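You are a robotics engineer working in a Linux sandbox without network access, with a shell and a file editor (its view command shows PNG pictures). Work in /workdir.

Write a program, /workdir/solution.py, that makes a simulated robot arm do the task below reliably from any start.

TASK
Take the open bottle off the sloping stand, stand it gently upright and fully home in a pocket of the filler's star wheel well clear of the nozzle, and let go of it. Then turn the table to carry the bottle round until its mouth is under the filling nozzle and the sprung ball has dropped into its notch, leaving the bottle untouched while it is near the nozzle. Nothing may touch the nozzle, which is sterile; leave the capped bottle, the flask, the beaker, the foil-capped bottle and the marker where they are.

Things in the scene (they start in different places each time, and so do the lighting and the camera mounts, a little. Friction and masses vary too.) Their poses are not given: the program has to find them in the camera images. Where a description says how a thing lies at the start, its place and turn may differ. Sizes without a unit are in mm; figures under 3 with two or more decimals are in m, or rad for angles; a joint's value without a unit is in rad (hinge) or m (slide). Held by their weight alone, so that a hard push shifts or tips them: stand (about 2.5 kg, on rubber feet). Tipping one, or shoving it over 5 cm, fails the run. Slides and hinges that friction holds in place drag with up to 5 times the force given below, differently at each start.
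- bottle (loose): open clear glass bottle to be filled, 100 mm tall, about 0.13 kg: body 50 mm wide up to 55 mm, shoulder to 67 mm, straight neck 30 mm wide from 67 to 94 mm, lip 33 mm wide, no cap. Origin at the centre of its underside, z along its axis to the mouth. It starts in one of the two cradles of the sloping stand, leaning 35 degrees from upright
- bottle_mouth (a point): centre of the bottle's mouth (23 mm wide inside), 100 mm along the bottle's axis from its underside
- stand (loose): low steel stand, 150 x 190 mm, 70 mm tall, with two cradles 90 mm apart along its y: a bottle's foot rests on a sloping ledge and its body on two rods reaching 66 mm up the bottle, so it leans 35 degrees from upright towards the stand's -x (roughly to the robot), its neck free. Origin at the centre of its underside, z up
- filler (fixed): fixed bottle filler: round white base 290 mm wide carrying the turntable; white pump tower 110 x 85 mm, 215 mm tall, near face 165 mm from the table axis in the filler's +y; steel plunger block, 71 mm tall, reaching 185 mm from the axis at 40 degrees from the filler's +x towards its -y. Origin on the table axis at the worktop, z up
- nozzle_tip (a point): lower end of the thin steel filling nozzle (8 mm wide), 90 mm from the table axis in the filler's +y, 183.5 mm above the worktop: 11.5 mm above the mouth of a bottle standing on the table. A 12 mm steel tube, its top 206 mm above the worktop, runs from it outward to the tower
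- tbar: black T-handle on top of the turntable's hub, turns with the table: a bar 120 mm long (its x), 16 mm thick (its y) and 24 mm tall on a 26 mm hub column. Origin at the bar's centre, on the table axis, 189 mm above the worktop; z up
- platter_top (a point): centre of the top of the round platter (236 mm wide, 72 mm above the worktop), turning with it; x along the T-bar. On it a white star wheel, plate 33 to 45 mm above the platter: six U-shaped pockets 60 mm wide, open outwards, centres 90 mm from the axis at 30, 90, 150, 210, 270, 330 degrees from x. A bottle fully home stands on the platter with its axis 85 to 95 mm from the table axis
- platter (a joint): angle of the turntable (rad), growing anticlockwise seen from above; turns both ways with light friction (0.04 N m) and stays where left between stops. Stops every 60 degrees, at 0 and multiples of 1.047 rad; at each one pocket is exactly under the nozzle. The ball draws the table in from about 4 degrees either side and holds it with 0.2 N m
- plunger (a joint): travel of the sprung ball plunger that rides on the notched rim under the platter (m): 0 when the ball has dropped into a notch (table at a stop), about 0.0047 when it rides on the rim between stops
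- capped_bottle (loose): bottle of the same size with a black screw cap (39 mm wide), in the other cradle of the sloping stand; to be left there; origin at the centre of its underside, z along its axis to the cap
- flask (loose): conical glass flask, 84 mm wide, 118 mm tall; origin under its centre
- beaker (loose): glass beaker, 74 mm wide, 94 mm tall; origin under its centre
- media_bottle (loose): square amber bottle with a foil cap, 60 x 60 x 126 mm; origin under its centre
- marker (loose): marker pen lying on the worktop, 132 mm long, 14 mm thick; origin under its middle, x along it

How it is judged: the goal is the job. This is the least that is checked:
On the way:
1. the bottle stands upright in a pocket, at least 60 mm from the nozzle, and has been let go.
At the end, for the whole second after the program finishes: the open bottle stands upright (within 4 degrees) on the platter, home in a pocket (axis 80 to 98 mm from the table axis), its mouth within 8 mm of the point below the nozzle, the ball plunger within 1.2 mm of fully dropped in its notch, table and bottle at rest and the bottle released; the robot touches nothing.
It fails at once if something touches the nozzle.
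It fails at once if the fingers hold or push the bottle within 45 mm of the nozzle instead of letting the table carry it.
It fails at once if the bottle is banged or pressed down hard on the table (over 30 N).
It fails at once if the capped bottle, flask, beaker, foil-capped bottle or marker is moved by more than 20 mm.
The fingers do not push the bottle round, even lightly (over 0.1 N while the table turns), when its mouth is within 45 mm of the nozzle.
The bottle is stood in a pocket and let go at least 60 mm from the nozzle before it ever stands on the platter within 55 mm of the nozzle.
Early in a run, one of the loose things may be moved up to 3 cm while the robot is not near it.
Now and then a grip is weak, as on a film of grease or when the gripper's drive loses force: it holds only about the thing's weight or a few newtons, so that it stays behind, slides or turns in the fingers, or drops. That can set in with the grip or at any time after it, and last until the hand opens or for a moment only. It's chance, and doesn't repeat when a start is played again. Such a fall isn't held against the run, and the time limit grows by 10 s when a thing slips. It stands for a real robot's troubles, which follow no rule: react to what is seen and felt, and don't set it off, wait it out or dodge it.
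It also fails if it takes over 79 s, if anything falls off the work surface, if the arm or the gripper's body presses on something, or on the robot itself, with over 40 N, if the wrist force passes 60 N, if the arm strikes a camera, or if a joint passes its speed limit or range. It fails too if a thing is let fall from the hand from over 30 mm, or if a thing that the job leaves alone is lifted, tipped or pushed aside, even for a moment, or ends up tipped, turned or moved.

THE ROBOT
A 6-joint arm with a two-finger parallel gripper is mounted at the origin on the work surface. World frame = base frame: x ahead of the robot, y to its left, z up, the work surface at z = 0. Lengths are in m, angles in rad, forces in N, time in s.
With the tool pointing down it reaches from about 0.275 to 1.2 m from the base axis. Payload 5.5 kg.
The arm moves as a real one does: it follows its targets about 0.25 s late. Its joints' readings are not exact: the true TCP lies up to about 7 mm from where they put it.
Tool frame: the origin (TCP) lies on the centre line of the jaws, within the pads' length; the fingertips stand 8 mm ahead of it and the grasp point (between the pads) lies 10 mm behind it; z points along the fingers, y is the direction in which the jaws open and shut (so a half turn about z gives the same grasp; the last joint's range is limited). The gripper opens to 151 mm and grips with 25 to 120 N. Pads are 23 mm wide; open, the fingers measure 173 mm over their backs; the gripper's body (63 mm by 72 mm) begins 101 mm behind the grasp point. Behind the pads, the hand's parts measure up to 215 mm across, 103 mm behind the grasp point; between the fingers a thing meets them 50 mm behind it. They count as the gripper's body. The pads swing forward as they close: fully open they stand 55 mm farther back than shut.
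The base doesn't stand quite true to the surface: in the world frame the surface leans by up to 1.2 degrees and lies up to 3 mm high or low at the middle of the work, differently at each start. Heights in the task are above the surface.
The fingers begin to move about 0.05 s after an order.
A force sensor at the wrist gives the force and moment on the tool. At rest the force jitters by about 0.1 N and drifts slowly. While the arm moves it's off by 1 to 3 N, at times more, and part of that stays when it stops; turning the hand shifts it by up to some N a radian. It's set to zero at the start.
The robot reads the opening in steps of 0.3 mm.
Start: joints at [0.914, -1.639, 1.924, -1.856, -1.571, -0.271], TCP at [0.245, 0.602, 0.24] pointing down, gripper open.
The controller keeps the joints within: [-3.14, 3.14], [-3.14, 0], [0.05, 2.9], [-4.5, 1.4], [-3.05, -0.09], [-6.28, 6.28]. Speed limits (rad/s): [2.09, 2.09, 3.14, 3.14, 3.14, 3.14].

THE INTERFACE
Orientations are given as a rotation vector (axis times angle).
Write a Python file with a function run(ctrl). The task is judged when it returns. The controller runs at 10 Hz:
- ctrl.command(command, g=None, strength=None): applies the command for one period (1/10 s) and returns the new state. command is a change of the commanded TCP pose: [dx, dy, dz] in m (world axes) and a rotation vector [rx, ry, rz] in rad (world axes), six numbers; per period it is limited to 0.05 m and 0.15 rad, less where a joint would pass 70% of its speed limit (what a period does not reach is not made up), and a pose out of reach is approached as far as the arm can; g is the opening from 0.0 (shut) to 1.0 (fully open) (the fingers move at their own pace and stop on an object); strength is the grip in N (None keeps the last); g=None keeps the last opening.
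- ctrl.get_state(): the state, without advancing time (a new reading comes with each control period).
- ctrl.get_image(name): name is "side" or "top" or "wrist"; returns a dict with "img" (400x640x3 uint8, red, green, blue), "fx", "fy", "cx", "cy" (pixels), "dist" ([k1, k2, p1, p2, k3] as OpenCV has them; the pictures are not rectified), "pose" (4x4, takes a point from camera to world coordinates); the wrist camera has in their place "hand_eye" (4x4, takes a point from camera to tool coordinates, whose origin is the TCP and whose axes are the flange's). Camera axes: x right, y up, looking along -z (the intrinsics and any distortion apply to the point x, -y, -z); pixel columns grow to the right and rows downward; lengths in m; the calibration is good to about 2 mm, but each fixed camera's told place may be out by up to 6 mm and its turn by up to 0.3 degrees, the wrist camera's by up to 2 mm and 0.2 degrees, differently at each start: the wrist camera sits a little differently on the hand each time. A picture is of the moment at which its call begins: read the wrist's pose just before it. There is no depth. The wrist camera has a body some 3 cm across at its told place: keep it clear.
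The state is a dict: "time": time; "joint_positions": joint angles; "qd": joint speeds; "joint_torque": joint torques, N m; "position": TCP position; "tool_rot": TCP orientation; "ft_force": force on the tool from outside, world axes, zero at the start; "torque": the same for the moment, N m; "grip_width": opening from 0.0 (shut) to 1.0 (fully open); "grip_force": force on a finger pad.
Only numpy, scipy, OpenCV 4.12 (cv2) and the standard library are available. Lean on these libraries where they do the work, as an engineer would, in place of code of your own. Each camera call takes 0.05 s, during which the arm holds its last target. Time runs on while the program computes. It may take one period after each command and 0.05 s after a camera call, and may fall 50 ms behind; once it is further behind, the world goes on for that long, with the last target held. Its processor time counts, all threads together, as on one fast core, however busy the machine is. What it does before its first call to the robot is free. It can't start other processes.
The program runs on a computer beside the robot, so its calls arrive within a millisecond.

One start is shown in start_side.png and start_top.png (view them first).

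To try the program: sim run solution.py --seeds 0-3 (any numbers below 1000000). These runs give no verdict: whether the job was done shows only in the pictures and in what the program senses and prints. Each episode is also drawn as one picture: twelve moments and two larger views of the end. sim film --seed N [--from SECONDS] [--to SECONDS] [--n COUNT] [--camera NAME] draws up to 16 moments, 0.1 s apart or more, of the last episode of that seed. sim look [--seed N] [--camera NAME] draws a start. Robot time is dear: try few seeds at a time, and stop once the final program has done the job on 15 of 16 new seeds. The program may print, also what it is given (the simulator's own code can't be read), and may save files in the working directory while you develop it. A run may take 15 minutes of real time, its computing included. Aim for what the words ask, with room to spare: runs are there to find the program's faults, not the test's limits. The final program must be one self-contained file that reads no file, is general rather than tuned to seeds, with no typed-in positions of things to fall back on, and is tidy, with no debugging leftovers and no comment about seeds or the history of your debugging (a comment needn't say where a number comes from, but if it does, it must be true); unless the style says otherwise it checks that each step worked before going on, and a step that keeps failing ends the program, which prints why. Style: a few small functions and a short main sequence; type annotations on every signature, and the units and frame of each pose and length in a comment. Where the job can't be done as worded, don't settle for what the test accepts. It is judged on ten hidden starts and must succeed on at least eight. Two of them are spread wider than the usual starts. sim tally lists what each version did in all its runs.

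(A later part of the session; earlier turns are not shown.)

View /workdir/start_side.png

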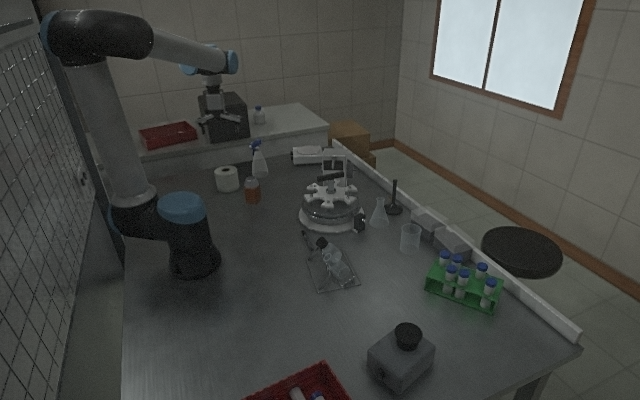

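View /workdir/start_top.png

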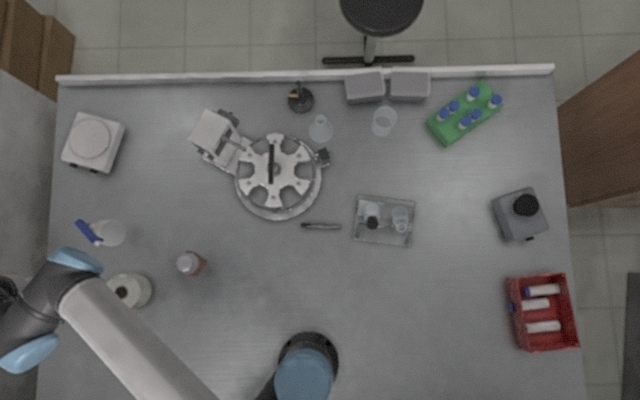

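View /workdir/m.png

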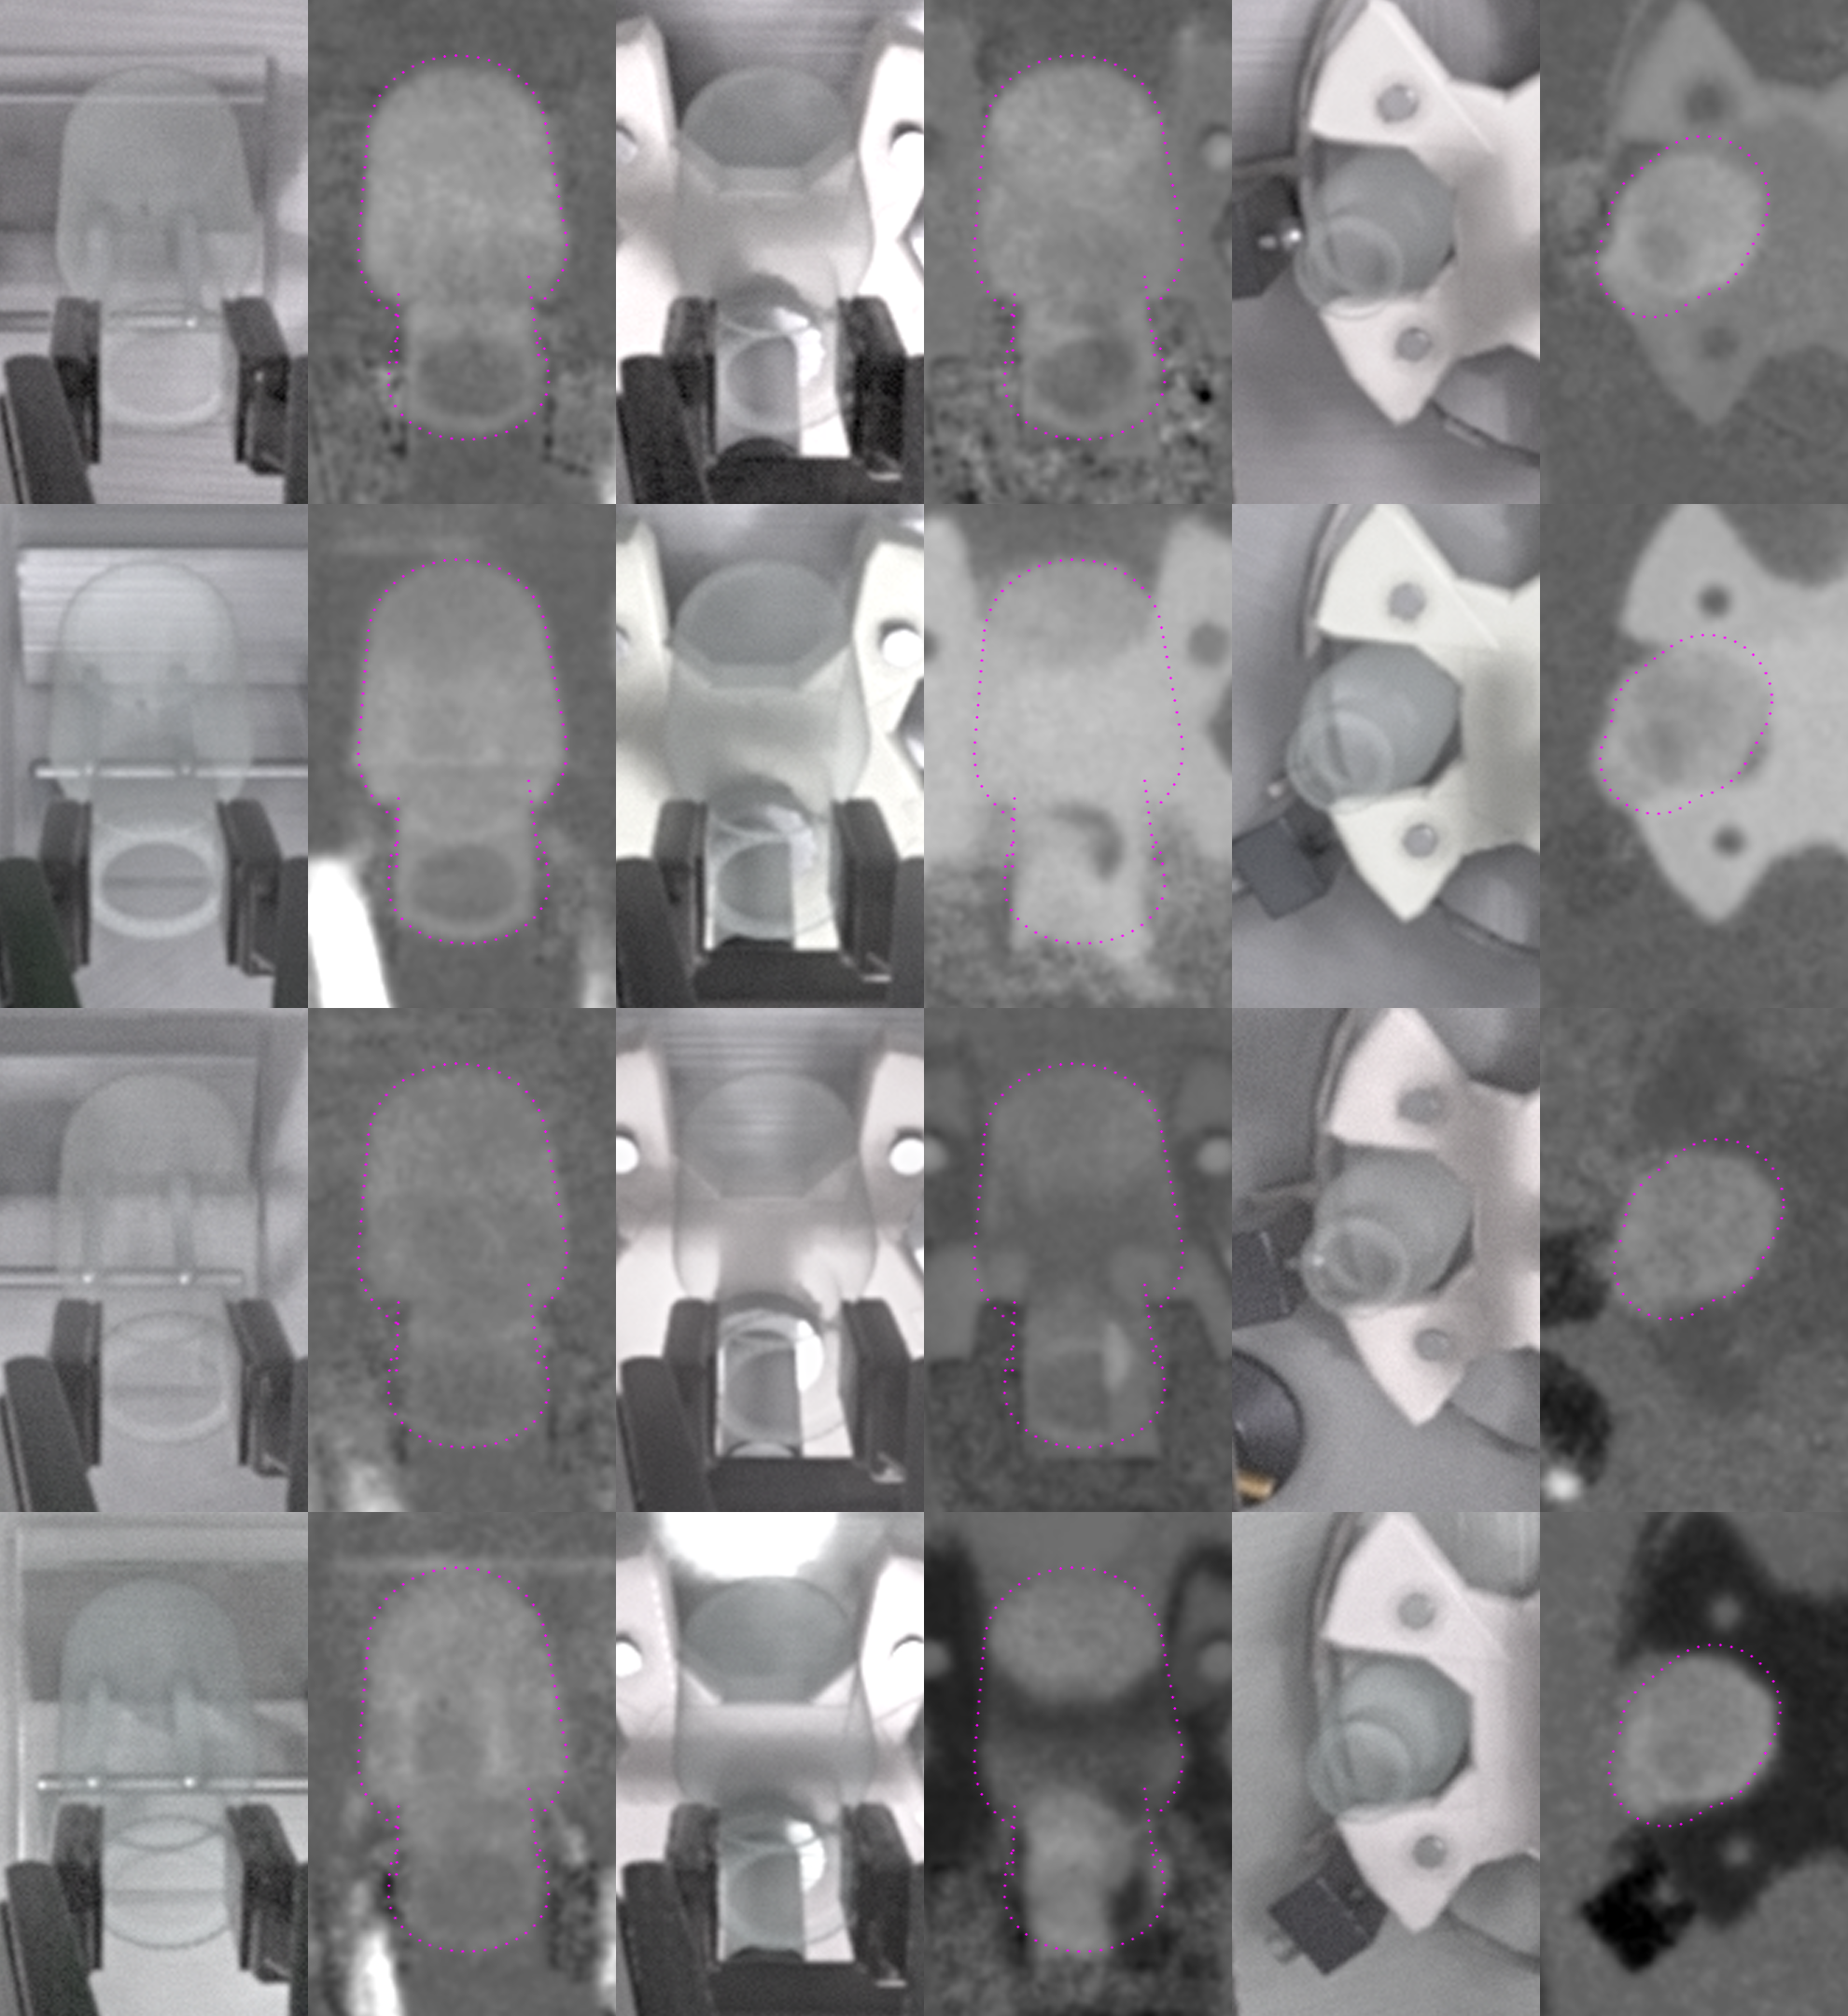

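```bash
cd /workdir; cat > solution.py <<'E'
"""Stand the open bottle in the filler's star wheel and turn it under the nozzle.

The top camera finds the filler and the stand roughly; outlines fitted to wrist pictures place
them exactly. The wrist force sensor ends the set-down and finds the table's notch.

Lengths are in m, angles in rad, forces in N. A Pose is a 4x4 matrix that takes a point from a
thing's own frame to the world frame, unless its comment names another frame.
"""
from typing import Any, Callable, NamedTuple

import cv2
import numpy as np
from scipy.optimize import least_squares
from scipy.spatial.transform import Rotation

Array = np.ndarray
Pose = np.ndarray
UP = np.array([0.0, 0.0, 1.0])
DOWN = np.diag([1.0, -1.0, -1.0, 1.0])  # tool pointing down, its camera on the +x side
ATTEMPTS = 3

# Bottle frame: origin under its centre, z towards the mouth (m).
NECK_GRIP = np.array([-0.004, 0.0, 0.084])      # where the TCP goes
# Stand frame: origin under its centre, z up (m, rad).
CRADLE_FOOT = np.array([0.0297, 0.045, 0.0257])  # origin of the bottle in the +y cradle
CRADLE_LEAN = np.radians(35)
# Filler frame: origin on the table axis at the worktop, z up, the nozzle in +y (m).
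PLATTER_Z = 0.072
WHEEL_Z = (0.104, 0.116)    # underside and top of the star wheel's plate
POCKET_RADIUS = 0.0895
TBAR_GRIP_Z = 0.195         # TCP height that keeps the fingertips off the round hub column
TRAVEL_Z = 0.27             # TCP height that clears the tower
# Gripper (m).
FULLY_OPEN = 0.151
NECK_OPEN = 0.055
TBAR_OPEN = 0.035


class Failure(Exception):
    """A step that could not be done; the message says why."""


class Mishap(Failure):
    """A step that went wrong and is worth another try."""


# ------------------------------------------------------------------ geometry

def pose(position: Any = (0, 0, 0), rotvec: Any = (0, 0, 0)) -> Pose:
    """Pose from a position (m) and a rotation vector (rad)."""
    result = np.eye(4)
    result[:3, :3] = cv2.Rodrigues(np.array(rotvec, float))[0]
    result[:3, 3] = position
    return result


def spin(angle: float) -> Pose:
    """Turn about z (rad)."""
    return pose(rotvec=angle * UP)


def apply(frame: Pose, points: Any) -> Array:
    """Points (..., 3) given in a frame, expressed in its parent (m)."""
    return np.asarray(points) @ frame[:3, :3].T + frame[:3, 3]


def relative(frame: Pose, other: Pose) -> Pose:
    """The other pose, in this frame."""
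    return np.linalg.inv(frame) @ other


def difference(start: Pose, end: Pose) -> Array:
    """Shift (m) and rotation vector (rad) from one pose to another, in world axes."""
    turn = Rotation.from_matrix(end[:3, :3] @ start[:3, :3].T)
    return np.r_[end[:3, 3] - start[:3, 3], turn.as_rotvec()]


def displaced(start: Pose, change: Array) -> Pose:
    """The pose after a shift (m) and a turn about its own origin (rad), in world axes."""
    return pose(start[:3, 3] + change[:3], change[3:]) @ pose(-start[:3, 3]) @ start


def nudged(frame: Pose, change: Array, pivot_z: float) -> Pose:
    """The pose shifted (m) and turned (rad) in its own axes, about a point on its z (m)."""
    return frame @ pose(change[:3] + pivot_z * UP, change[3:6]) @ pose(-pivot_z * UP)


def heading(vector: Array) -> float:
    """Direction of a vector seen from above (rad)."""
    return float(np.arctan2(vector[1], vector[0]))


def lean(frame: Pose) -> float:
    """Angle of a frame's z from upright (rad)."""
    return float(np.arccos(np.clip(frame[2, 2], -1, 1)))


def wrap(angle: float, period: float = 2 * np.pi) -> float:
    """The angle brought to within half a period of zero (rad)."""
    return (angle + period / 2) % period - period / 2


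def grid(half: float, step: float) -> list[Pose]:
    """Shifts on a square grid in x and y (m)."""
    steps = np.arange(-half, half + step / 2, step)
    return [pose((x, y, 0)) for x in steps for y in steps]


# ------------------------------------------------------------------ pictures

class View:
    """A calibrated picture. Its layers are brightness, green tint, and 1 where not masked."""

    def __init__(self, shot: dict, camera: Pose) -> None:
        self.shot, self.camera = shot, camera
        rgb = shot["img"].astype(np.float32)
        grey = cv2.GaussianBlur(rgb.mean(2), (0, 0), 0.6) + 10
        green = rgb[..., 1] - (rgb[..., 0] + rgb[..., 2]) / 2  # glass is greener than steel
        tint = cv2.GaussianBlur(green / grey, (0, 0), 1.2)
        self.layers = np.dstack([grey, tint, np.ones_like(grey)])

    def project(self, points: Array) -> Array:
        """Pixels (..., 2) of world points (..., 3) in m."""
        shot = self.shot
        local = (points - self.camera[:3, 3]) @ self.camera[:3, :3]
        flat = local[..., :2] / np.minimum(local[..., 2:], -1e-3) * [-1, 1]
        flat *= 1 + shot["dist"][0] * np.minimum((flat ** 2).sum(-1, keepdims=True), 2.0)
        return flat * [shot["fx"], shot["fy"]] + [shot["cx"], shot["cy"]]

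    def read(self, pixels: Array) -> Array:
        """The layers at pixels (rows, columns, 2); zero outside the picture."""
        return cv2.remap(self.layers, pixels.astype(np.float32), None, cv2.INTER_LINEAR)

    def plan(self, centre: Array, half: float, cell: float) -> tuple[Array, Array]:
        """The layers on a level square about a world point, and each cell's world point (m)."""
        steps = np.arange(-half, half, cell)
        x, y = np.meshgrid(steps, steps)
        points = centre + np.dstack([x, y, np.zeros_like(x)])
        return self.read(self.project(points)), points

    def mask_fingers(self, tool: Pose, opening: float) -> None:
        """Mask what the fingers hide from the wrist camera at this opening (m)."""
        ahead = 0.01 - 0.082 * (1 - np.sqrt(1 - (opening / 0.16) ** 2))  # the pads swing back
        tips = [(0.013, side * (opening / 2 - 0.001), ahead) for side in (-1, 1)]
        (left, row), (right, _) = self.project(apply(tool, tips)).astype(int)
        self.layers[row:, :left, 2] = 0
        self.layers[row:, right:, 2] = 0
        self.layers[295:, :, 2] = 0


def peaks(score: Array, count: int, radius: int) -> list[tuple[int, int]]:
    """Row and column of the highest points of a map, at least `radius` cells apart."""
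    score, found = score.copy(), []
    for _ in range(count):
        column, row = cv2.minMaxLoc(score)[3]
        found.append((row, column))
        cv2.circle(score, (column, row), radius, float(score.min()), -1)
    return found


# ------------------------------------------------------------------ outlines of the things

class Shape(NamedTuple):
    """Edges to look for in a picture."""
    look: str                              # "dark" or "glass" inside the outline, or "any"
    edges: Callable[[View, Pose], Array]   # segments (n, 2, 3) in the thing's frame, m


Part = tuple[Shape, Pose]


def ring(radius: float, height: float) -> Array:
    """Points once round a circle about z (m)."""
    angle = np.linspace(0, 2 * np.pi, 37)
    return np.c_[radius * np.cos(angle), radius * np.sin(angle), np.full(37, height)]


def turned(*profile: tuple[float, float]) -> Array:
    """Points of a body of revolution about z, from (radius, height) pairs in m."""
    return np.vstack([ring(radius, height) for radius, height in profile])


def box(*spans: tuple[float, float]) -> Array:
    """Corners of a box from its spans in x, y and z (m)."""
    return np.array([(x, y, z) for x in spans[0] for y in spans[1] for z in spans[2]])


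def chain(points: Any) -> Array:
    """Segments (n, 2, 3) joining consecutive points (m)."""
    return np.stack([points[:-1], points[1:]], 1)


def lines(*polylines: Any) -> Shape:
    """Edges that are the same from every side, as lists of points (m)."""
    segments = np.vstack([chain(points) for points in polylines])
    return Shape("any", lambda view, frame: segments)


def solid(look: str, *pieces: Array) -> Shape:
    """Silhouette of a thing made of convex pieces, each a set of points (m)."""
    def edges(view: View, frame: Pose) -> Array:
        pixels = [view.project(apply(frame, piece)).astype(np.float32) for piece in pieces]
        hulls = [cv2.convexHull(p, returnPoints=False).ravel() for p in pixels]
        found = []
        for piece, own, hull in zip(pieces, pixels, hulls):
            others = [p[h] for p, h in zip(pixels, hulls) if p is not own]
            for a, b in zip(hull, np.roll(hull, -1)):
                middle = ((own[a] + own[b]) / 2).tolist()
                if all(cv2.pointPolygonTest(other, middle, False) <= 0 for other in others):
                    found.append(piece[[a, b]])
        return np.array(found)
    return Shape(look, edges)


def wheel_outline() -> Array:
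    """Corners (n, 3) once anticlockwise round the star wheel, in the platter's frame (m)."""
    side = np.array([0.0593 + 0.0126j, 0.0742 + 0.0274j, 0.104 + 0.0307j, 0.1105 + 0.0338j])
    sector = np.r_[side[::-1].conj(), side, 0.1165 * np.exp(1j * np.pi / 6)]
    corners = np.concatenate([sector * np.exp(1j * np.radians(a)) for a in range(30, 360, 60)])
    corners = np.r_[corners, corners[0]]
    return np.c_[corners.real, corners.imag, np.zeros(len(corners))]


def wheel_edges(view: View, frame: Pose) -> Array:
    """The wheel's silhouette: the plate's lower edge where its side shows, else the upper."""
    segments = chain(wheel_outline())
    outward = np.cross(segments[:, 1] - segments[:, 0], UP)
    eye = relative(frame, view.camera)[:3, 3]
    side_shows = ((eye - segments[:, 0]) * outward).sum(1) > 0
    segments[..., 2] = np.where(side_shows, *WHEEL_Z)[:, None]
    return segments


# In the bottle's frame (m).
BOTTLE = solid("glass", turned((0.022, 0.0), (0.025, 0.004), (0.025, 0.055), (0.015, 0.067)),
               turned((0.015, 0.067), (0.015, 0.094)), turned((0.0165, 0.094), (0.0165, 0.1)))
MOUTH = lines(ring(0.0115, 0.1), ring(0.016, 0.1))
CAP = solid("dark", turned((0.019, 0.082), (0.019, 0.1025)))
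# In the stand's frame (m): base plate and ledge.
STAND = lines([(0.075, 0.095, 0.005), (-0.075, 0.095, 0.005),
               (-0.075, -0.095, 0.005), (0.075, -0.095, 0.005)],
              [(0.004, 0.09, 0.005), (0.054, 0.09, 0.0393),
               (0.054, -0.09, 0.0393), (0.004, -0.09, 0.005)])
# In the platter's frame (m).
WHEEL = Shape("any", wheel_edges)
TBAR = solid("dark", box((-0.0588, 0.0588), (-0.0074, 0.0074), (0.18, 0.198)))
# In the filler's frame (m): top of the tower, dark panel on its face, plunger block.
TOWER = lines([(0.055, 0.25, 0.215), (0.055, 0.165, 0.215),
               (-0.055, 0.165, 0.215), (-0.055, 0.25, 0.215)])
PANEL = solid("dark", box((-0.0483, 0.0397), (0.163, 0.165), (0.142, 0.1895)))
BLOCK = solid("dark", apply(spin(np.radians(-40)),
                            box((0.1512, 0.179), (-0.0194, 0.0194), (0.02, 0.071))))


class Filler(NamedTuple):
    frame: Pose     # of the fixed part
    angle: float    # of the table in that frame, rad

    @property
    def platter(self) -> Pose:
        """The filler's frame turned with the table: x along the T-bar."""
        return self.frame @ spin(self.angle)

    def pocket(self, bearing: float) -> Pose:
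        """A bottle home in the pocket at this bearing from the T-bar (rad); x points outward."""
        return self.platter @ spin(bearing) @ pose((POCKET_RADIUS, 0, PLATTER_Z))

    def turn_left(self, bearing: float) -> float:
        """The shorter turn (rad) that brings that pocket under the nozzle."""
        return wrap(np.pi / 2 - self.angle - bearing)

    def parts(self) -> list[Part]:
        platter = self.platter
        return [(WHEEL, platter), (TBAR, platter), (PANEL, self.frame), (BLOCK, self.frame)]


class Stand(NamedTuple):
    frame: Pose
    side: int       # +1 if the open bottle's cradle is the one in +y, else -1

    def cradle(self, side: int) -> Pose:
        """A bottle lying in the cradle on that side."""
        return self.frame @ pose(CRADLE_FOOT * [1, side, 1], (0, -CRADLE_LEAN, 0))

    def parts(self) -> list[Part]:
        return [(STAND, self.frame), (CAP, self.cradle(-self.side)),
                (BOTTLE, self.cradle(self.side))]


def bottle_parts(bottle: Pose) -> list[Part]:
    return [(BOTTLE, bottle), (MOUTH, bottle)]


# ------------------------------------------------------------------ matching outlines to pictures

def edge_samples(view: View, shape: Shape, frame: Pose, spacing: float = 3.0) -> Array:
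    """Short steps (n, 2, 3) along a shape's edges, `spacing` px apart, in its frame (m)."""
    segments = shape.edges(view, frame)
    ends = view.project(apply(frame, segments))
    along = np.r_[0, np.cumsum(np.linalg.norm(ends[:, 1] - ends[:, 0], axis=1))]
    count = int(np.clip(along[-1] / spacing, 8, 500))
    place = np.interp((np.arange(count) + 0.5) / count * along[-1], along, np.arange(len(along)))
    start, end = segments[place.astype(int)].transpose(1, 0, 2)
    point = start + (end - start) * (place % 1)[:, None]
    return np.stack([point, point + 0.01 * (end - start)], 1)


def edge_strength(view: View, look: str, samples: Array, reach: int) -> tuple[Array, Array, Array]:
    """Edge strength at -reach..reach px across world samples, their pixels and their normals."""
    ends = view.project(samples)
    tangent = ends[:, 1] - ends[:, 0]
    tangent /= np.linalg.norm(tangent, axis=1, keepdims=True) + 1e-12
    normal = tangent[:, ::-1] * [1, -1]
    across = ends[:, :1] + np.arange(-reach - 1, reach + 2)[:, None] * normal[:, None]
    strip = sum(view.read(across + k * tangent[:, None]) for k in (-1.5, 0, 1.5)) / 3
    step = strip[:, 2:] - strip[:, :-2]
    contrast = step[..., 0] / (strip[..., 0].mean(1, keepdims=True) + 1)
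    strength = {"dark": contrast / 0.1, "any": np.abs(contrast) / 0.06,
                "glass": -step[..., 1] / 0.004}[look]
    return strength * (strip[..., 2].min(1, keepdims=True) > 0.999), ends[:, 0], normal


def support(view: View, options: list[list[Part]], reach: int = 1) -> Array:
    """How well the picture bears out (about 0 to 1) each of some similar placings of the parts."""
    scores = []
    for placings in zip(*options):
        shape, typical = placings[len(placings) // 2]
        samples = edge_samples(view, shape, typical)
        samples = samples[::max(1, len(samples) // 50)]
        world = np.vstack([apply(frame, samples) for _, frame in placings])
        strength = edge_strength(view, shape.look, world, reach)[0]
        scores.append(np.tanh(strength.max(1)).reshape(len(placings), -1).mean(1))
    return np.mean(scores, 0)


def likeliest(view: View, options: list, parts: Callable[[Any], list[Part]], reach: int = 1) -> Any:
    """The option whose parts the picture bears out best."""
    return options[support(view, [parts(option) for option in options], reach).argmax()]


def match_edges(view: View, shape: Shape, frame: Pose, reach: int) -> Callable[[Pose], Array]:
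    """Find a shape's edges within `reach` px; gives the weighted misfit (px) at any pose."""
    samples = edge_samples(view, shape, frame)
    strength, pixel, normal = edge_strength(view, shape.look, apply(frame, samples), reach + 1)
    offsets = np.arange(-reach, reach + 1)
    peak = (strength[:, 1:-1] * np.exp(-0.5 * (offsets / reach) ** 2)).argmax(1)
    before, top, after = (strength[np.arange(len(peak)), peak + k] for k in range(3))
    fraction = (after - before) / (2 * np.maximum(2 * top - before - after, 1e-6))
    target = pixel + (offsets[peak] + np.clip(fraction, -1, 1))[:, None] * normal
    weight = np.tanh(np.maximum(top, 0))
    return lambda at: weight * ((view.project(apply(at, samples[:, 0])) - target) * normal).sum(1)


def fit(view: View, model: Callable[[Array], Any], parts: Callable[[Any], list[Part]],
        spread: Any) -> Any:
    """The model, with the parameters (near zero, by `spread`) that lay its parts on the picture."""
    scaled = np.zeros(len(spread))
    for reach in (6, 4, 2, 2):
        matches = [match_edges(view, *part, reach) for part in parts(model(scaled * spread))]

        def misfit(trial: Array) -> Array:
            placed = zip(matches, parts(model(trial * spread)))
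            errors = np.concatenate([match(frame) for match, (_, frame) in placed]) * 3 / reach
            return np.r_[np.sign(errors) * np.sqrt(np.log1p(errors ** 2)), trial]  # Cauchy loss

        scaled = least_squares(misfit, scaled, method="lm", max_nfev=50, ftol=1e-3).x
    return model(scaled * spread)


# ------------------------------------------------------------------ finding the things

WORK_CENTRE = np.array([0.55, 0.0, 0.0])  # the top picture is searched about this world point, m
WORK_HALF = 0.64                          # and this far to each side, m


def find_filler(top: View) -> Filler:
    """Rough pose from the top camera: the star wheel and the T-bar first, then the tower."""
    cell = 0.004
    layers, points = top.plan(WORK_CENTRE + WHEEL_Z[1] * UP, WORK_HALF, cell)
    grey = np.log1p(layers[..., 0])
    detail = np.tanh((grey - cv2.GaussianBlur(grey, (0, 0), 4)) / 0.1)
    found = []
    for angle in np.radians(np.arange(0, 60, 5)):
        corners = apply(spin(angle), wheel_outline())[:, :2] / cell + 30
        star = cv2.fillPoly(np.zeros((61, 61), np.float32), [np.int32(corners * 16)], 1, shift=4)
        star -= cv2.GaussianBlur(star, (0, 0), 4)
        score = cv2.matchTemplate(detail, star, cv2.TM_CCOEFF_NORMED)
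        for row, column in peaks(score, 2, 20):
            base = pose(points[row + 30, column + 30] * [1, 1, 0])
            for bar in angle + np.radians([0, 60, 120]):
                seen = support(top, [[(TBAR, base @ spin(bar))]], 2)[0]
                found.append((score[row, column] + 0.5 * seen, base, bar))
    _, base, bar = max(found, key=lambda item: item[0])
    yaw = likeliest(top, list(np.radians(np.arange(-180, 180, 2))),
                    lambda a: [(shape, base @ spin(a)) for shape in (TOWER, PANEL, BLOCK)])
    return Filler(base @ spin(yaw), wrap(bar - yaw, np.pi))


def fit_filler(view: View, guess: Filler, spread: Any) -> Filler:
    """Refined filler; spread: expected error in x, y, z (m), two tilts, yaw and T-bar (rad)."""
    def model(change: Array) -> Filler:
        return Filler(nudged(guess.frame, change, WHEEL_Z[1]), guess.angle + change[6] - change[5])

    return fit(view, model, Filler.parts, spread)


def measure_filler(view: View, guess: Filler) -> Filler:
    """The filler and its table's angle, from a wrist picture taken above it."""
    for search in (
            lambda f: [Filler(f.frame @ shift, f.angle) for shift in grid(0.016, 0.004)],
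            lambda f: [Filler(f.frame, f.angle + a) for a in np.radians(np.arange(-90, 90, 2))],
            lambda f: [Filler(f.frame @ spin(a), f.angle - a) for a in np.radians(range(-7, 8))]):
        guess = likeliest(view, search(guess), Filler.parts, 2)
    filler = fit_filler(view, guess, [0.01, 0.01, 0.008, 0.012, 0.012, 0.03, 0.03])
    if support(view, [filler.parts()[:2]])[0] < 0.75:
        raise Failure("the star wheel is not where the filler was thought to be")
    return filler


def find_stands(view: View, centre: Array, half: float, filler: Filler) -> list[Stand]:
    """Likely stands within `half` of a world point (m), best first, each built on a black cap."""
    cap_in_stand = {side: apply(Stand(pose(), side).cradle(-side), 0.093 * UP) for side in (-1, 1)}
    layers, points = view.plan(centre + cap_in_stand[1][2] * UP, half, 0.003)
    grey = cv2.GaussianBlur(np.log1p(layers[..., 0]), (0, 0), 1)
    around = [np.roll(grey, (round(9 * np.sin(a)), round(9 * np.cos(a))), (0, 1))
              for a in np.arange(12) * np.pi / 6]
    inside = cv2.dilate(grey, cv2.getStructuringElement(cv2.MORPH_ELLIPSE, (7, 7)))
    darkness = np.sort(around, 0)[:3].mean(0) - inside
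    darkness[cv2.erode(layers[..., 2], np.ones((15, 15))) < 1] = 0
    darkness[np.linalg.norm(points[..., :2] - filler.frame[:2, 3], axis=2) < 0.19] = 0
    found = []
    for cell in peaks(darkness, 8, 10):
        cap = points[cell]
        for side, offset in cap_in_stand.items():
            frames = [pose(cap) @ spin(heading(cap) + a) @ pose(-offset)
                      for a in np.radians(np.arange(-75, 76, 2.5))]
            edges = support(view, [[(STAND, frame)] for frame in frames], 2)
            stand = Stand(frames[edges.argmax()], side)
            cap_seen, glass_seen = (support(view, [[part]], 2)[0] for part in stand.parts()[1:])
            score = 2 * (edges.max() - np.median(edges)) + cap_seen + 0.3 * glass_seen
            found.append((score + min(darkness[cell], 0.3), stand))
    return [stand for _, stand in sorted(found, key=lambda item: -item[0])]


def measure_stand(view: View, guess: Stand) -> Stand | None:
    """The stand from a wrist picture, or None if it is not near the guess."""
    stand = fit(view, lambda change: Stand(nudged(guess.frame, change, 0.05), guess.side),
                Stand.parts, [0.01, 0.01, 0.005, 0.008, 0.008, 0.06])
    edges_seen, cap_seen = (support(view, [[part]])[0] for part in stand.parts()[:2])
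    return stand if edges_seen > 0.55 and cap_seen > 0.7 else None


def measure_bottle(view: View, guess: Pose, half: float) -> tuple[float, Pose]:
    """A bottle within `half` (m) of the guess on the same level: how well it shows, its pose."""
    options = [shift @ guess for shift in grid(half, 0.002)]
    rough = likeliest(view, options, bottle_parts)
    bottle = fit(view, lambda change: displaced(rough, change), bottle_parts,
                 [0.002, 0.002, 0.0005, 0.002, 0.002, 0.05])
    return support(view, [bottle_parts(bottle)])[0], bottle


def measure_held(view: View, guess: Pose) -> Pose:
    """Pose of the bottle in the fingers, where it may have slid down or swung about the pads."""
    def moved(slide: float, swing: float) -> Pose:
        return nudged(guess, np.array([0, 0, 0, 0, swing, 0]), NECK_GRIP[2]) @ pose(-slide * UP)

    changes = [(slide, swing) for slide in np.arange(0, 0.025, 0.002)
               for swing in np.radians(np.arange(-40, 41, 2.5))]
    score = support(view, [bottle_parts(moved(*change)) for change in changes])
    score -= 0.1 * np.tanh(np.linalg.norm(np.divide(changes, (0.01, 0.15)), axis=1))  # slips are rare
    rough = moved(*changes[score.argmax()])
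    return fit(view, lambda change: nudged(rough, change, NECK_GRIP[2]), bottle_parts,
               [0.0005, 0.001, 0.001, 0.003, 0.01, 1e-6])


def find_bottle(view: View, filler: Filler, stand: Stand) -> tuple[float, Pose]:
    """The open bottle in its cradle, a pocket or on the worktop: how well it shows, its pose."""
    guesses = [stand.cradle(stand.side)]
    guesses += [filler.pocket(bearing) for bearing in np.radians(range(30, 360, 60))]
    floor = (filler.frame[2, 3] + stand.frame[2, 3]) / 2
    for height in (0.025, 0.04):  # of the body's centre when lying and when standing, m
        layers, points = view.plan(np.r_[view.camera[:2, 3], floor + height], 0.4, 0.004)
        tint = np.minimum(layers[..., 1], np.median(layers[..., 1][layers[..., 2] > 0]) + 0.05)
        blob = cv2.GaussianBlur(tint, (0, 0), 4) - cv2.GaussianBlur(tint, (0, 0), 10)
        blob[cv2.erode(layers[..., 2], np.ones((9, 9))) < 1] = 0
        blob[np.linalg.norm(points[..., :2] - filler.frame[:2, 3], axis=2) < 0.15] = 0
        for cell in peaks(blob, 6, 12):
            turns = [spin(a) @ pose(rotvec=(0, -np.pi / 2, 0))
                     for a in np.radians(range(0, 360, 15))] if height < 0.03 else [pose()]
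            options = [pose(points[cell]) @ turn @ pose(-0.04 * UP) for turn in turns]
            guesses.append(max(options, key=lambda b: support(view, [[(BOTTLE, b)]], 4)[0]))
    capped = apply(stand.cradle(-stand.side), 0.04 * UP)
    guesses = [b for b in guesses if np.linalg.norm(apply(b, 0.04 * UP) - capped) > 0.045]
    guesses.sort(key=lambda b: -support(view, [[(BOTTLE, b)]], 5)[0])
    return max((measure_bottle(view, b, 0.012) for b in guesses[:5]), key=lambda item: item[0])


# ------------------------------------------------------------------ the arm

class Arm:
    """The robot, with the TCP pose last ordered."""

    def __init__(self, ctrl: Any) -> None:
        self.ctrl = ctrl
        self.state = ctrl.get_state()
        self.target = self.tool
        self.carrying = False

    @property
    def tool(self) -> Pose:
        """The measured TCP pose."""
        return pose(self.state["position"], self.state["tool_rot"])

    @property
    def opening(self) -> float:
        """Between the pads, m."""
        return self.state["grip_width"] * FULLY_OPEN

    @property
    def force(self) -> Array:
        """On the tool, world axes, N."""
        return self.state["ft_force"]

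    def step(self, target: Pose | None = None, opening: float | None = None,
             strength: float | None = None) -> None:
        """One control period towards a TCP pose, an opening (m) and a grip strength (N)."""
        target = self.target if target is None else target
        g = None if opening is None else opening / FULLY_OPEN
        self.state = self.ctrl.command(difference(self.target, target), g, strength)
        self.target = target
        if self.carrying and self.opening < 0.018:
            self.carrying = False
            raise Mishap("the bottle slipped out of the fingers")

    def move(self, goal: Pose, speed: float = 0.3, opening: float | None = None,
             max_force: float = 30.0) -> None:
        """Go straight to a TCP pose at a mean speed (m/s); back off if the force (N) rises."""
        # The hand's yaw stays within one turn, which keeps the last joint in its range.
        yaw, goal_yaw = (wrap(heading(p[:3, 1]) + np.pi) - np.pi / 2 for p in (self.target, goal))
        start, force = self.target, self.force
        change = difference(start, displaced(goal, np.r_[0, 0, 0, (yaw - goal_yaw) * UP]))
        distance = np.linalg.norm(change[:3])
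        angle = np.hypot(np.linalg.norm(change[3:]), goal_yaw - yaw)
        duration = max(distance / speed, np.sqrt(distance / 0.3), angle / 0.9, 0.1)
        for t in np.linspace(0, 1, int(np.ceil(duration * 10)) + 1)[1:]:
            share = t * t * (3 - 2 * t)
            turn = np.r_[0, 0, 0, share * (goal_yaw - yaw) * UP]
            self.step(displaced(displaced(start, share * change), turn), opening)
            if np.linalg.norm(self.force - force) > max_force:
                self.step(self.tool)
                raise Mishap("the hand met something on its way")

    def settle(self) -> None:
        """Wait until the arm has caught up with its target."""
        for _ in range(12):
            self.step()
            error = difference(self.tool, self.target)
            if np.linalg.norm(error[:3]) < 0.0006 and np.linalg.norm(error[3:]) < 0.002:
                return
        if np.linalg.norm(error[:3]) > 0.003:
            self.target = self.tool
            raise Mishap("the arm did not reach its target")

    def grip(self, opening: float, strength: float | None = None) -> None:
        """Move the fingers to an opening (m) and wait until they stop."""
        for period in range(30):
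            before = self.opening
            self.step(None, opening, strength)
            if period > 1 and abs(self.opening - before) < 0.0005:
                return

    def look(self) -> View:
        """A wrist picture, taken at rest."""
        self.settle()
        self.state = self.ctrl.get_state()
        shot = self.ctrl.get_image("wrist")
        view = View(shot, self.tool @ shot["hand_eye"])
        view.mask_fingers(self.tool, self.opening)
        return view

    def withdraw(self) -> None:
        """Let go, and rise clear of everything."""
        self.carrying = False
        self.grip(max(self.opening, NECK_OPEN))
        self.move(self.target @ pose(-0.04 * UP), 0.2)
        self.move(pose(max(TRAVEL_Z - self.target[2, 3], 0) * UP) @ self.target)

    def look_from(self, spot: Pose) -> View:
        """Point down, fully open, at a spot whose x is the camera's side, and take a picture."""
        self.move(spot @ DOWN, opening=FULLY_OPEN)
        self.grip(FULLY_OPEN)
        return self.look()


# ------------------------------------------------------------------ the steps of the job

def inspect_filler(arm: Arm, guess: Filler, yaw: float = 0.0) -> tuple[View, Filler]:
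    """Measure the filler from above, the hand at a yaw (rad) in the filler's frame."""
    view = arm.look_from(guess.frame @ pose((0, 0.015, TRAVEL_Z)) @ spin(yaw))
    return view, measure_filler(view, guess)


def inspect_stand(arm: Arm, guesses: list[Stand], filler: Filler) -> Stand:
    """Look at each likely place in turn until the stand is seen."""
    for guess in guesses[:4]:
        view = arm.look_from(guess.frame @ pose((-0.03, 0, TRAVEL_Z - 0.02)))
        stand = measure_stand(view, find_stands(view, guess.frame[:3, 3], 0.17, filler)[0])
        if stand is not None:
            return stand
    raise Failure("the stand with the bottles was not found")


def grasp_for(bottle: Pose) -> Pose:
    """TCP pose in the bottle's frame. The hand takes on only part of the bottle's lean, and less
    still if that would bring the wrist close to the robot's base."""
    for share in (0.6, 0.68, 0.76):
        grasp = pose(NECK_GRIP, (0, share * lean(bottle), 0)) @ DOWN
        wrist = apply(bottle @ grasp, -0.39 * UP)
        if np.linalg.norm(wrist[:2]) > 0.3:
            break
    return grasp


def pick(arm: Arm, bottle: Pose, remeasure: Callable[[View], Pose]) -> Pose:
    """Take the bottle by the neck, lift it and right it. Gives the TCP pose in its frame."""
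    grasp = grasp_for(bottle)
    arm.move(bottle @ grasp @ pose(-0.05 * UP))
    bottle = remeasure(arm.look())
    arm.grip(NECK_OPEN)
    arm.move(bottle @ grasp, 0.07, max_force=8.0)
    arm.settle()
    arm.grip(0.0, 50.0)
    if not 0.02 < arm.opening < 0.036 or arm.state["grip_force"] < 25:
        raise Mishap("the fingers have no firm hold of the neck")
    arm.carrying = True
    way_out = bottle[:3, 2] if lean(bottle) < 1.0 else UP
    bottle = pose(0.03 * way_out) @ bottle
    arm.move(bottle @ grasp, 0.1)
    clear_z = bottle[2, 3] + 0.04
    arm.move(pose(0.04 * UP) @ bottle @ grasp, 0.15)
    upright = pose(np.r_[apply(bottle, NECK_GRIP)[:2], max(clear_z, 0.15)])
    arm.move(upright @ spin(heading(bottle[:3, 1]) - np.pi / 2) @ grasp, 0.15)
    return relative(measure_held(arm.look(), arm.tool @ np.linalg.inv(grasp)), arm.tool)


def lower_to_contact(arm: Arm, seated: Pose) -> float:
    """Lower the bottle until it touches, slowly wherever it could. Gives the height (m) by which
    the TCP then lies above its seated pose."""
    plate = WHEEL_Z[1] - PLATTER_Z
    free, down = arm.force, -seated @ np.linalg.inv(seated) @ np.r_[UP, 0]
    while True:
        height = (arm.target - seated)[2, 3]
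        clearance = abs(height - plate) if height > plate / 2 + 0.01 else min(height, plate - height)
        speed = np.clip(clearance - 0.001, 0.005, 0.03)  # m/s
        arm.step(pose(0.1 * speed * down[:3]) @ arm.target)
        if (arm.force - free)[2] > 3.5 or height < -0.012:
            break
    arm.step(pose((arm.tool - arm.target)[2, 3] * UP) @ arm.target)
    return (arm.tool - seated)[2, 3]


def place(arm: Arm, filler: Filler, bearing: float, grasp: Pose) -> None:
    """Stand the carried bottle in the pocket at this bearing (rad) and let go."""
    hover = pose(0.072 * UP)
    for outward in (0.0, 0.004, 0.008):  # m; the pockets are open outwards
        arm.move(hover @ filler.pocket(bearing) @ grasp, 0.2)
        view = arm.look()
        filler = fit_filler(view, filler, [0.003, 0.003, 0.001, 0.001, 0.001, 0.002, 0.005])
        grasp = relative(measure_held(view, arm.tool @ np.linalg.inv(grasp)), arm.tool)
        seated = filler.pocket(bearing) @ pose((outward, 0, 0)) @ grasp
        arm.move(pose(0.06 * UP) @ seated, 0.05)
        arm.settle()
        if lower_to_contact(arm, seated) < 0.025:
            arm.withdraw()
            return
        print("The bottle's foot caught on the star wheel.")
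    raise Failure("the bottle does not go into the pocket")


def is_home(bottle: Pose, filler: Filler, bearing: float) -> bool:
    """Whether the bottle stands upright and well inside the pocket at this bearing (rad)."""
    offset = relative(filler.pocket(bearing), bottle)
    return lean(offset) < 0.1 and np.linalg.norm(offset[:3, 3]) < 0.0062


def handle_yaw(filler: Filler, bearing: float) -> float:
    """Yaw of the hand (rad, filler frame) along the T-bar that leaves it room for the turn."""
    midway = heading(filler.platter[:3, 0]) + filler.turn_left(bearing) / 2
    return filler.angle + wrap(midway + np.pi / 2, np.pi) - np.pi / 2 - midway


def search_for_bottle(arm: Arm, filler: Filler, stand: Stand) -> Pose:
    """Look for the bottle from above where it was last held, then from around there."""
    last = arm.tool[:3, 3] * [1, 1, 0]
    arm.withdraw()
    for shift in ((-0.03, 0, 0), (-0.12, 0, 0), (0.12, 0, 0)):
        spot = pose(last + TRAVEL_Z * UP) @ spin(heading(last)) @ pose(shift)
        seen, bottle = find_bottle(arm.look_from(spot), filler, stand)
        if seen > 0.5:
            return bottle
    raise Failure("the bottle was lost and cannot be found")


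def load_bottle(arm: Arm, filler: Filler, stand: Stand) -> tuple[Filler, float]:
    """Bring the bottle home into a pocket. Gives the filler and that pocket's bearing (rad)."""
    def in_cradle(view: View) -> Pose:
        seen = measure_stand(view, stand)
        if seen is None:
            raise Mishap("the stand is no longer where it was")
        return seen.cradle(seen.side)

    def elsewhere(view: View) -> Pose:
        return measure_bottle(view, bottle, 0.008)[1]

    # The two pockets square to the T-bar leave the hand most room; take the one off the nozzle.
    bearing = max((-np.pi / 2, np.pi / 2), key=lambda b: abs(filler.turn_left(b)))
    bottle, remeasure = stand.cradle(stand.side), in_cradle
    for _ in range(ATTEMPTS):
        try:
            place(arm, filler, bearing, pick(arm, bottle, remeasure))
            view, filler = inspect_filler(arm, filler, handle_yaw(filler, bearing))
            seen, bottle = measure_bottle(view, filler.pocket(bearing), 0.016)
            if seen < 0.3:
                raise Mishap("the bottle is not in the pocket")
        except Mishap as mishap:
            print(f"Trying again: {mishap}.")
            bottle = search_for_bottle(arm, filler, stand)
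        if is_home(bottle, filler, bearing):
            return filler, bearing
        remeasure = elsewhere
    raise Failure("the bottle could not be stood home in a pocket")


def turn_by_handle(arm: Arm, filler: Filler, bearing: float) -> None:
    """Grip the T-bar, turn the pocket to the nozzle and feel the ball into its notch."""
    def follow(angle: float, opening: float | None = None, strength: float | None = None) -> float:
        """Turn by an angle (rad), yielding to any force. Gives the opposing torque (N m)."""
        give = np.clip((arm.force - free_force) * 1.2e-5, -4e-4, 4e-4)  # m
        arm.step(displaced(arm.target, np.r_[give, angle * axis]), opening, strength)
        return -sense * (arm.state["torque"] - free_torque) @ axis

    turn, axis = filler.turn_left(bearing), filler.frame[:3, 2]
    sense = 1.0 if turn >= 0 else -1.0
    above = filler.frame @ spin(handle_yaw(filler, bearing)) @ pose(TRAVEL_Z * UP) @ DOWN
    arm.move(above, opening=TBAR_OPEN)
    arm.grip(TBAR_OPEN)
    arm.move(above @ pose((TRAVEL_Z - TBAR_GRIP_Z) * UP), 0.1, max_force=10.0)
    arm.settle()
    free_force, free_torque = arm.force, arm.state["torque"]
    for opening in np.linspace(0.024, 0.012, 8):
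        follow(0.0, opening, 25.0)
    for strength in (30.0, 40.0, 50.0, 60.0, 60.0):
        follow(0.0, 0.0, strength)
    approach = turn - sense * np.radians(3.5)
    share = np.sin(np.linspace(0, np.pi / 2, int(abs(approach) / 0.045) + 5)) ** 2
    for angle in np.diff(share) * approach:
        follow(angle)
        if not 0.006 < arm.opening < 0.018:
            raise Mishap("the fingers have no firm hold of the T-bar")
    # The torque dips as the ball slides into the notch and rises sharply at its bottom.
    lowest = np.inf
    for period in range(28):
        torque = follow(sense * np.radians(0.22))
        lowest = min(lowest, torque) if period > 4 else lowest
        if torque > lowest + 0.2:
            break
    follow(difference(arm.target, arm.tool)[3:] @ axis)
    follow(0.0)


def index_table(arm: Arm, filler: Filler, bearing: float) -> None:
    """Turn the table until the pocket at this bearing (rad) has stopped under the nozzle."""
    for _ in range(ATTEMPTS):
        start = arm.tool
        try:
            turn_by_handle(arm, filler, bearing)
        except Mishap as mishap:
            print(f"Trying again: {mishap}.")
        angle = heading(relative(filler.frame, arm.tool)[:3, 0])
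        angle += filler.angle - handle_yaw(filler, bearing)
        arm.grip(TBAR_OPEN)
        arm.move(pose((TRAVEL_Z - TBAR_GRIP_Z) * UP) @ arm.target, 0.15)
        view, filler = inspect_filler(arm, Filler(filler.frame, angle))
        if abs(filler.turn_left(bearing)) < np.radians(0.7):
            seen, bottle = measure_bottle(view, filler.pocket(bearing), 0.008)
            if seen < 0.25 or not is_home(bottle, filler, bearing):
                raise Failure("the table is at its stop, but the bottle is not seen under the nozzle")
            return
    raise Failure("the table does not stop with the pocket under the nozzle")


def run(ctrl: Any) -> None:
    """Do the job, or print why it could not be done."""
    arm = Arm(ctrl)
    shot = ctrl.get_image("top")
    top = View(shot, shot["pose"])
    filler = find_filler(top)
    stands = find_stands(top, WORK_CENTRE, WORK_HALF, filler)
    try:
        arm.move(pose(0.05 * UP) @ arm.target)
        _, filler = inspect_filler(arm, filler)
        stand = inspect_stand(arm, stands, filler)
        filler, bearing = load_bottle(arm, filler, stand)
        index_table(arm, filler, bearing)
        print("Done: the bottle stands under the nozzle.")
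    except Failure as failure:
        print(f"Stopped: {failure}.")
E
cat > wrap.py <<'E'


import pickle as _pk
_REC={'states':[],'shots':[],'log':[]}
def _show(T): return '%s %s'%((T[:3,3]*1e3).round(1),Rotation.from_matrix(T[:3,:3]).as_euler('ZYX',degrees=True).round(1))
def _t(): return '%.1f'%(_REC['states'][-1]['time'] if _REC['states'] else 0)
def _sup(v,parts): return np.array([support(v,[[p]])[0] for p in parts],float).round(2)
def _hook(name,post):
    f=globals()[name]
    def g(*a,**k):
        r=f(*a,**k);post(r,*a,**k);return r
    globals()[name]=g
def _log(*x): _REC['log'].append((len(_REC['shots'])-1,x))
_st={}
def _F(r,v,g,*a): _st['F']=r;print(_t(),'F',_show(r.frame),'ang %.2f'%np.degrees(r.angle),_sup(v,r.parts()));_log('F',r.frame,r.angle)
def _S(r,v,g):
    if r is None: print('S none');_log('S',g.frame,g.side);return
    print(_t(),'S',_show(r.frame),r.side,_sup(v,r.parts()));_log('S',r.frame,r.side)
def _H(r,v,g): print(_t(),'held',_show(relative(g,r)),_sup(v,bottle_parts(r)));_log('B',r,g)
def _B(r,v,g,h): print(_t(),'bottle',_show(r[1]),'vs guess',(relative(g,r[1])[:3,3]*1e3).round(1),_sup(v,bottle_parts(r[1])));_log('B',r[1],g)
_hook('fit_filler',_F);_hook('measure_stand',_S);_hook('measure_held',_H);_hook('measure_bottle',_B)
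_hook('lower_to_contact',lambda r,*a:print(_t(),'contact at %.1f mm'%(r*1e3)))
class _Proxy:
    def __init__(s,c): s.c=c;s.g=1;s.weak=False;s.n=0
    def get_state(s): return s.c.get_state()
    def command(s,d,g=None,strength=None):
        if g is not None: s.g=g
        r=s.c.command(d,g,strength);_REC['states'].append(r)
        s.n=s.n+1 if s.g==0 else 0
        w=s.n>4 and r['grip_force']<20
        if w!=s.weak: print(_t(),'WEAK' if w else 'weak over',round(r['grip_force'],1),round(r['grip_width']*151,1))
        s.weak=w
        return r
    def get_image(s,n):
        st=s.c.get_state();r=s.c.get_image(n);_REC['shots'].append((n,st,r));return r
_run=run
def run(ctrl):
    np.set_printoptions(suppress=True,linewidth=200)
    try: _run(_Proxy(ctrl))
    finally:
        f='d/q_%d.pkl'%int(_REC['shots'][0][2]['pose'][0,3]*1e8);print(f);_pk.dump(_REC,open(f,'wb'))
E
cat > vr.py <<'E'
import solution as P,pickle,sys
from dev import *
def mk(sh):
    n,st,c=sh
    if n!='wrist': return P.View(c,c['pose'])
    T=P.pose(st['position'],st['tool_rot']);v=P.View(c,T@c['hand_eye']);v.mask_fingers(T,st['grip_width']*.151);return v
def pics(f):
    R=pickle.load(open(f,'rb'));L=[]
    for i in range(1,len(R['shots'])):
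        v=mk(R['shots'][i]);parts=[]
        for j,t in R['log']:
            if j!=i: continue
            parts+=P.Filler(*t[1:]).parts() if t[0]=='F' else P.Stand(*t[1:]).parts() if t[0]=='S' else P.bottle_parts(t[1])
        I=draw(P,R['shots'][i][2]['img'],v,parts,crop=(80,0,560,300));cv2.putText(I,'%d t=%.1f'%(i,R['shots'][i][1]['time']),(5,25),0,.8,(0,255,0),2);L.append(I)
    return L
if __name__=='__main__':
    L=pics(sys.argv[1])
    if len(sys.argv)>2: L=[L[int(i)-1] for i in sys.argv[2].split(',')]
    tile(L,2 if len(L)<7 else 3)
E
cat > t.py <<'E'
import solution as P,pickle,glob,time,re
from dev import *
from vr import mk
np.set_printoptions(suppress=True,precision=2)
GT=[(446,-244),(473,-424),(494,-349),(473,-346),(503,-241),(548,-244),(503,-172),(431,-388),(476,-220),(458,-280),(629,-238),(494,-406),(599,-253),(524,-487),(497,-313),(596,-328)]
for gt,f in zip(GT,re.findall(r'd/g_\S+',open('grab.log').read())):
    c=pickle.load(open(f,'rb'))['top'];t=time.time();v=P.View(c,c['pose']);F=P.find_filler(v);S=P.find_stands(v,P.WORK_CENTRE,P.WORK_HALF,F)
    print(show(F.frame),round(np.degrees(F.angle)),[bool(np.linalg.norm(P.apply(s.cradle(-s.side),.093*P.UP)[:2]*1e3-gt)<15) for s in S[:3]],show(S[0].frame),S[0].side,round(time.time()-t,2))
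for f in sorted(glob.glob('d/r_*')):
    R=pickle.load(open(f,'rb'))
    for k in (4,5):
        i,th=R['log'][k];v=mk(R['shots'][i]);t=time.time();r=P.measure_held(v,th[-1][1]);print('held',show(P.relative(th[-1][1],r)),[P.support(v,[[p]]) for p in P.bottle_parts(r)],round(time.time()-t,2))
    for k in (6,7):
        i,th=R['log'][k];v=mk(R['shots'][i]);t=time.time();s,r=P.measure_bottle(v,th[-1][1],.016);print('home',show(P.relative(th[-1][1],r)),[P.support(v,[[p]]) for p in P.bottle_parts(r)],round(time.time()-t,2))
E
python3 t.py
```

```text
[506.  28.   0.] [-42.   0.   0.] 42 [True, True, False] [ 470.5 -287.4    0. ] [3.71 0.   0.  ] -1 0.48
[498. 216.   0.] [2. 0. 0.] 23 [True, False, False] [ 517.8 -401.1    0. ] [-39.29   0.     0.  ] 1 0.44
[482. 156.   0.] [-38.   0.   0.] 33 [True, False, False] [ 503.9 -399.1    0. ] [-17.69   0.     0.  ] -1 0.43
[602. 140.   0.] [-14.   0.   0.] 14 [True, False, False] [ 471.  -396.7    0. ] [-31.13   0.     0.  ] -1 0.44
[498. 120.   0.] [-40.   0.   0.] 35 [True, False, False] [ 530.  -197.3    0. ] [-3.06  0.    0.  ] 1 0.44
[522. 200.   0.] [-30.   0.   0.] 15 [True, False, False] [ 579.4 -282.3    0. ] [13.42  0.    0.  ] -1 0.44
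[518. 120.   0.] [-24.   0.   0.] 49 [True, False, True] [ 502.1 -222.8    0. ] [-26.45   0.     0.  ] -1 0.44
[550. 288.   0.] [-32.   0.   0.] 22 [True, False, False] [ 463.1 -347.3    0. ] [-14.41   0.     0.  ] 1 0.44
[586. 164.   0.] [-4.  0.  0.] 44 [True, False, False] [ 480.9 -270.4    0. ] [-19.9   0.    0. ] -1 0.45
[606. 160.   0.] [-6.  0.  0.] 41 [True, True, False] [ 461.7 -327.5    0. ] [-21.28   0.     0.  ] -1 0.45
[538. 216.   0.] [-36.   0.   0.] 31 [True, False, False] [ 638.9 -188.6    0. ] [14.21  0.    0.  ] 1 0.43
[442.  64.   0.] [-42.   0.   0.] 17 [True, False, False] [ 529.1 -368.3    0. ] [-14.36   0.     0.  ] 1 0.41
[598. 208.   0.] [-34.   0.   0.] 24 [True, False, False] [ 621.9 -207.1    0. ] [2.14 0.   0.  ] 1 0.44
[574. 288.   0.] [-30.   0.   0.] 15 [True, False, False] [ 549.9 -444.5    0. ] [-5.51  0.    0.  ] 1 0.4
[578. 160.   0.] [0. 0. 0.] 35 [True, False, False] [ 526.1 -275.8    0. ] [-10.05   0.     0.  ] 1 0.28
[538. 284.   0.] [-40.   0.   0.] 30 [True, False, False] [ 613.6 -279.9    0. ] [8.72 0.   0.  ] 1 0.28
Traceback (most recent call last):
  File "/workdir/t.py", line 12, in <module>
    i,th=R['log'][k];v=mk(R['shots'][i]);t=time.time();r=P.measure_held(v,th[-1][1]);print('held',show(P.relative(th[-1][1],r)),[P.support(v,[[p]]) for p in P.bottle_parts(r)],round(time.time()-t,2))
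                                                         ~~~~~~~~~~~~~~^^^^^^^^^^^^^
  File "/workdir/solution.py", line 469, in measure_held
    score = support(view, [bottle_parts(moved(*change)) for change in changes])
  File "/workdir/solution.py", line 331, in support
    strength = edge_strength(view, shape.look, world, reach)[0]
               ~~~~~~~~~~~~~^^^^^^^^^^^^^^^^^^^^^^^^^^^^^^^^
  File "/workdir/solution.py", line 315, in edge_strength
    strip = sum(view.read(across + k * tangent[:, None]) for k in (-1.5, 0, 1.5)) / 3
            ~~~^^^^^^^^^^^^^^^^^^^^^^^^^^^^^^^^^^^^^^^^^^^^^^^^^^^^^^^^^^^^^^^^^^
  File "/workdir/solution.py", line 315, in <genexpr>
    strip = sum(view.read(across + k * tangent[:, None]) for k in (-1.5, 0, 1.5)) / 3
                ~~~~~~~~~^^^^^^^^^^^^^^^^^^^^^^^^^^^^^^^
  File "/workdir/solution.py", line 132, in read
    return cv2.remap(self.layers, pixels.astype(np.float32), None, cv2.INTER_LINEAR)
           ~~~~~~~~~^^^^^^^^^^^^^^^^^^^^^^^^^^^^^^^^^^^^^^^^^^^^^^^^^^^^^^^^^^^^^^^^
cv2.error: OpenCV(4.12.0) /io/opencv/modules/imgproc/src/imgwarp.cpp:1713: error: (-215:Assertion failed) dst.cols < SHRT_MAX && dst.rows < SHRT_MAX && src.cols < SHRT_MAX && src.rows < SHRT_MAX in function 'remap'
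```

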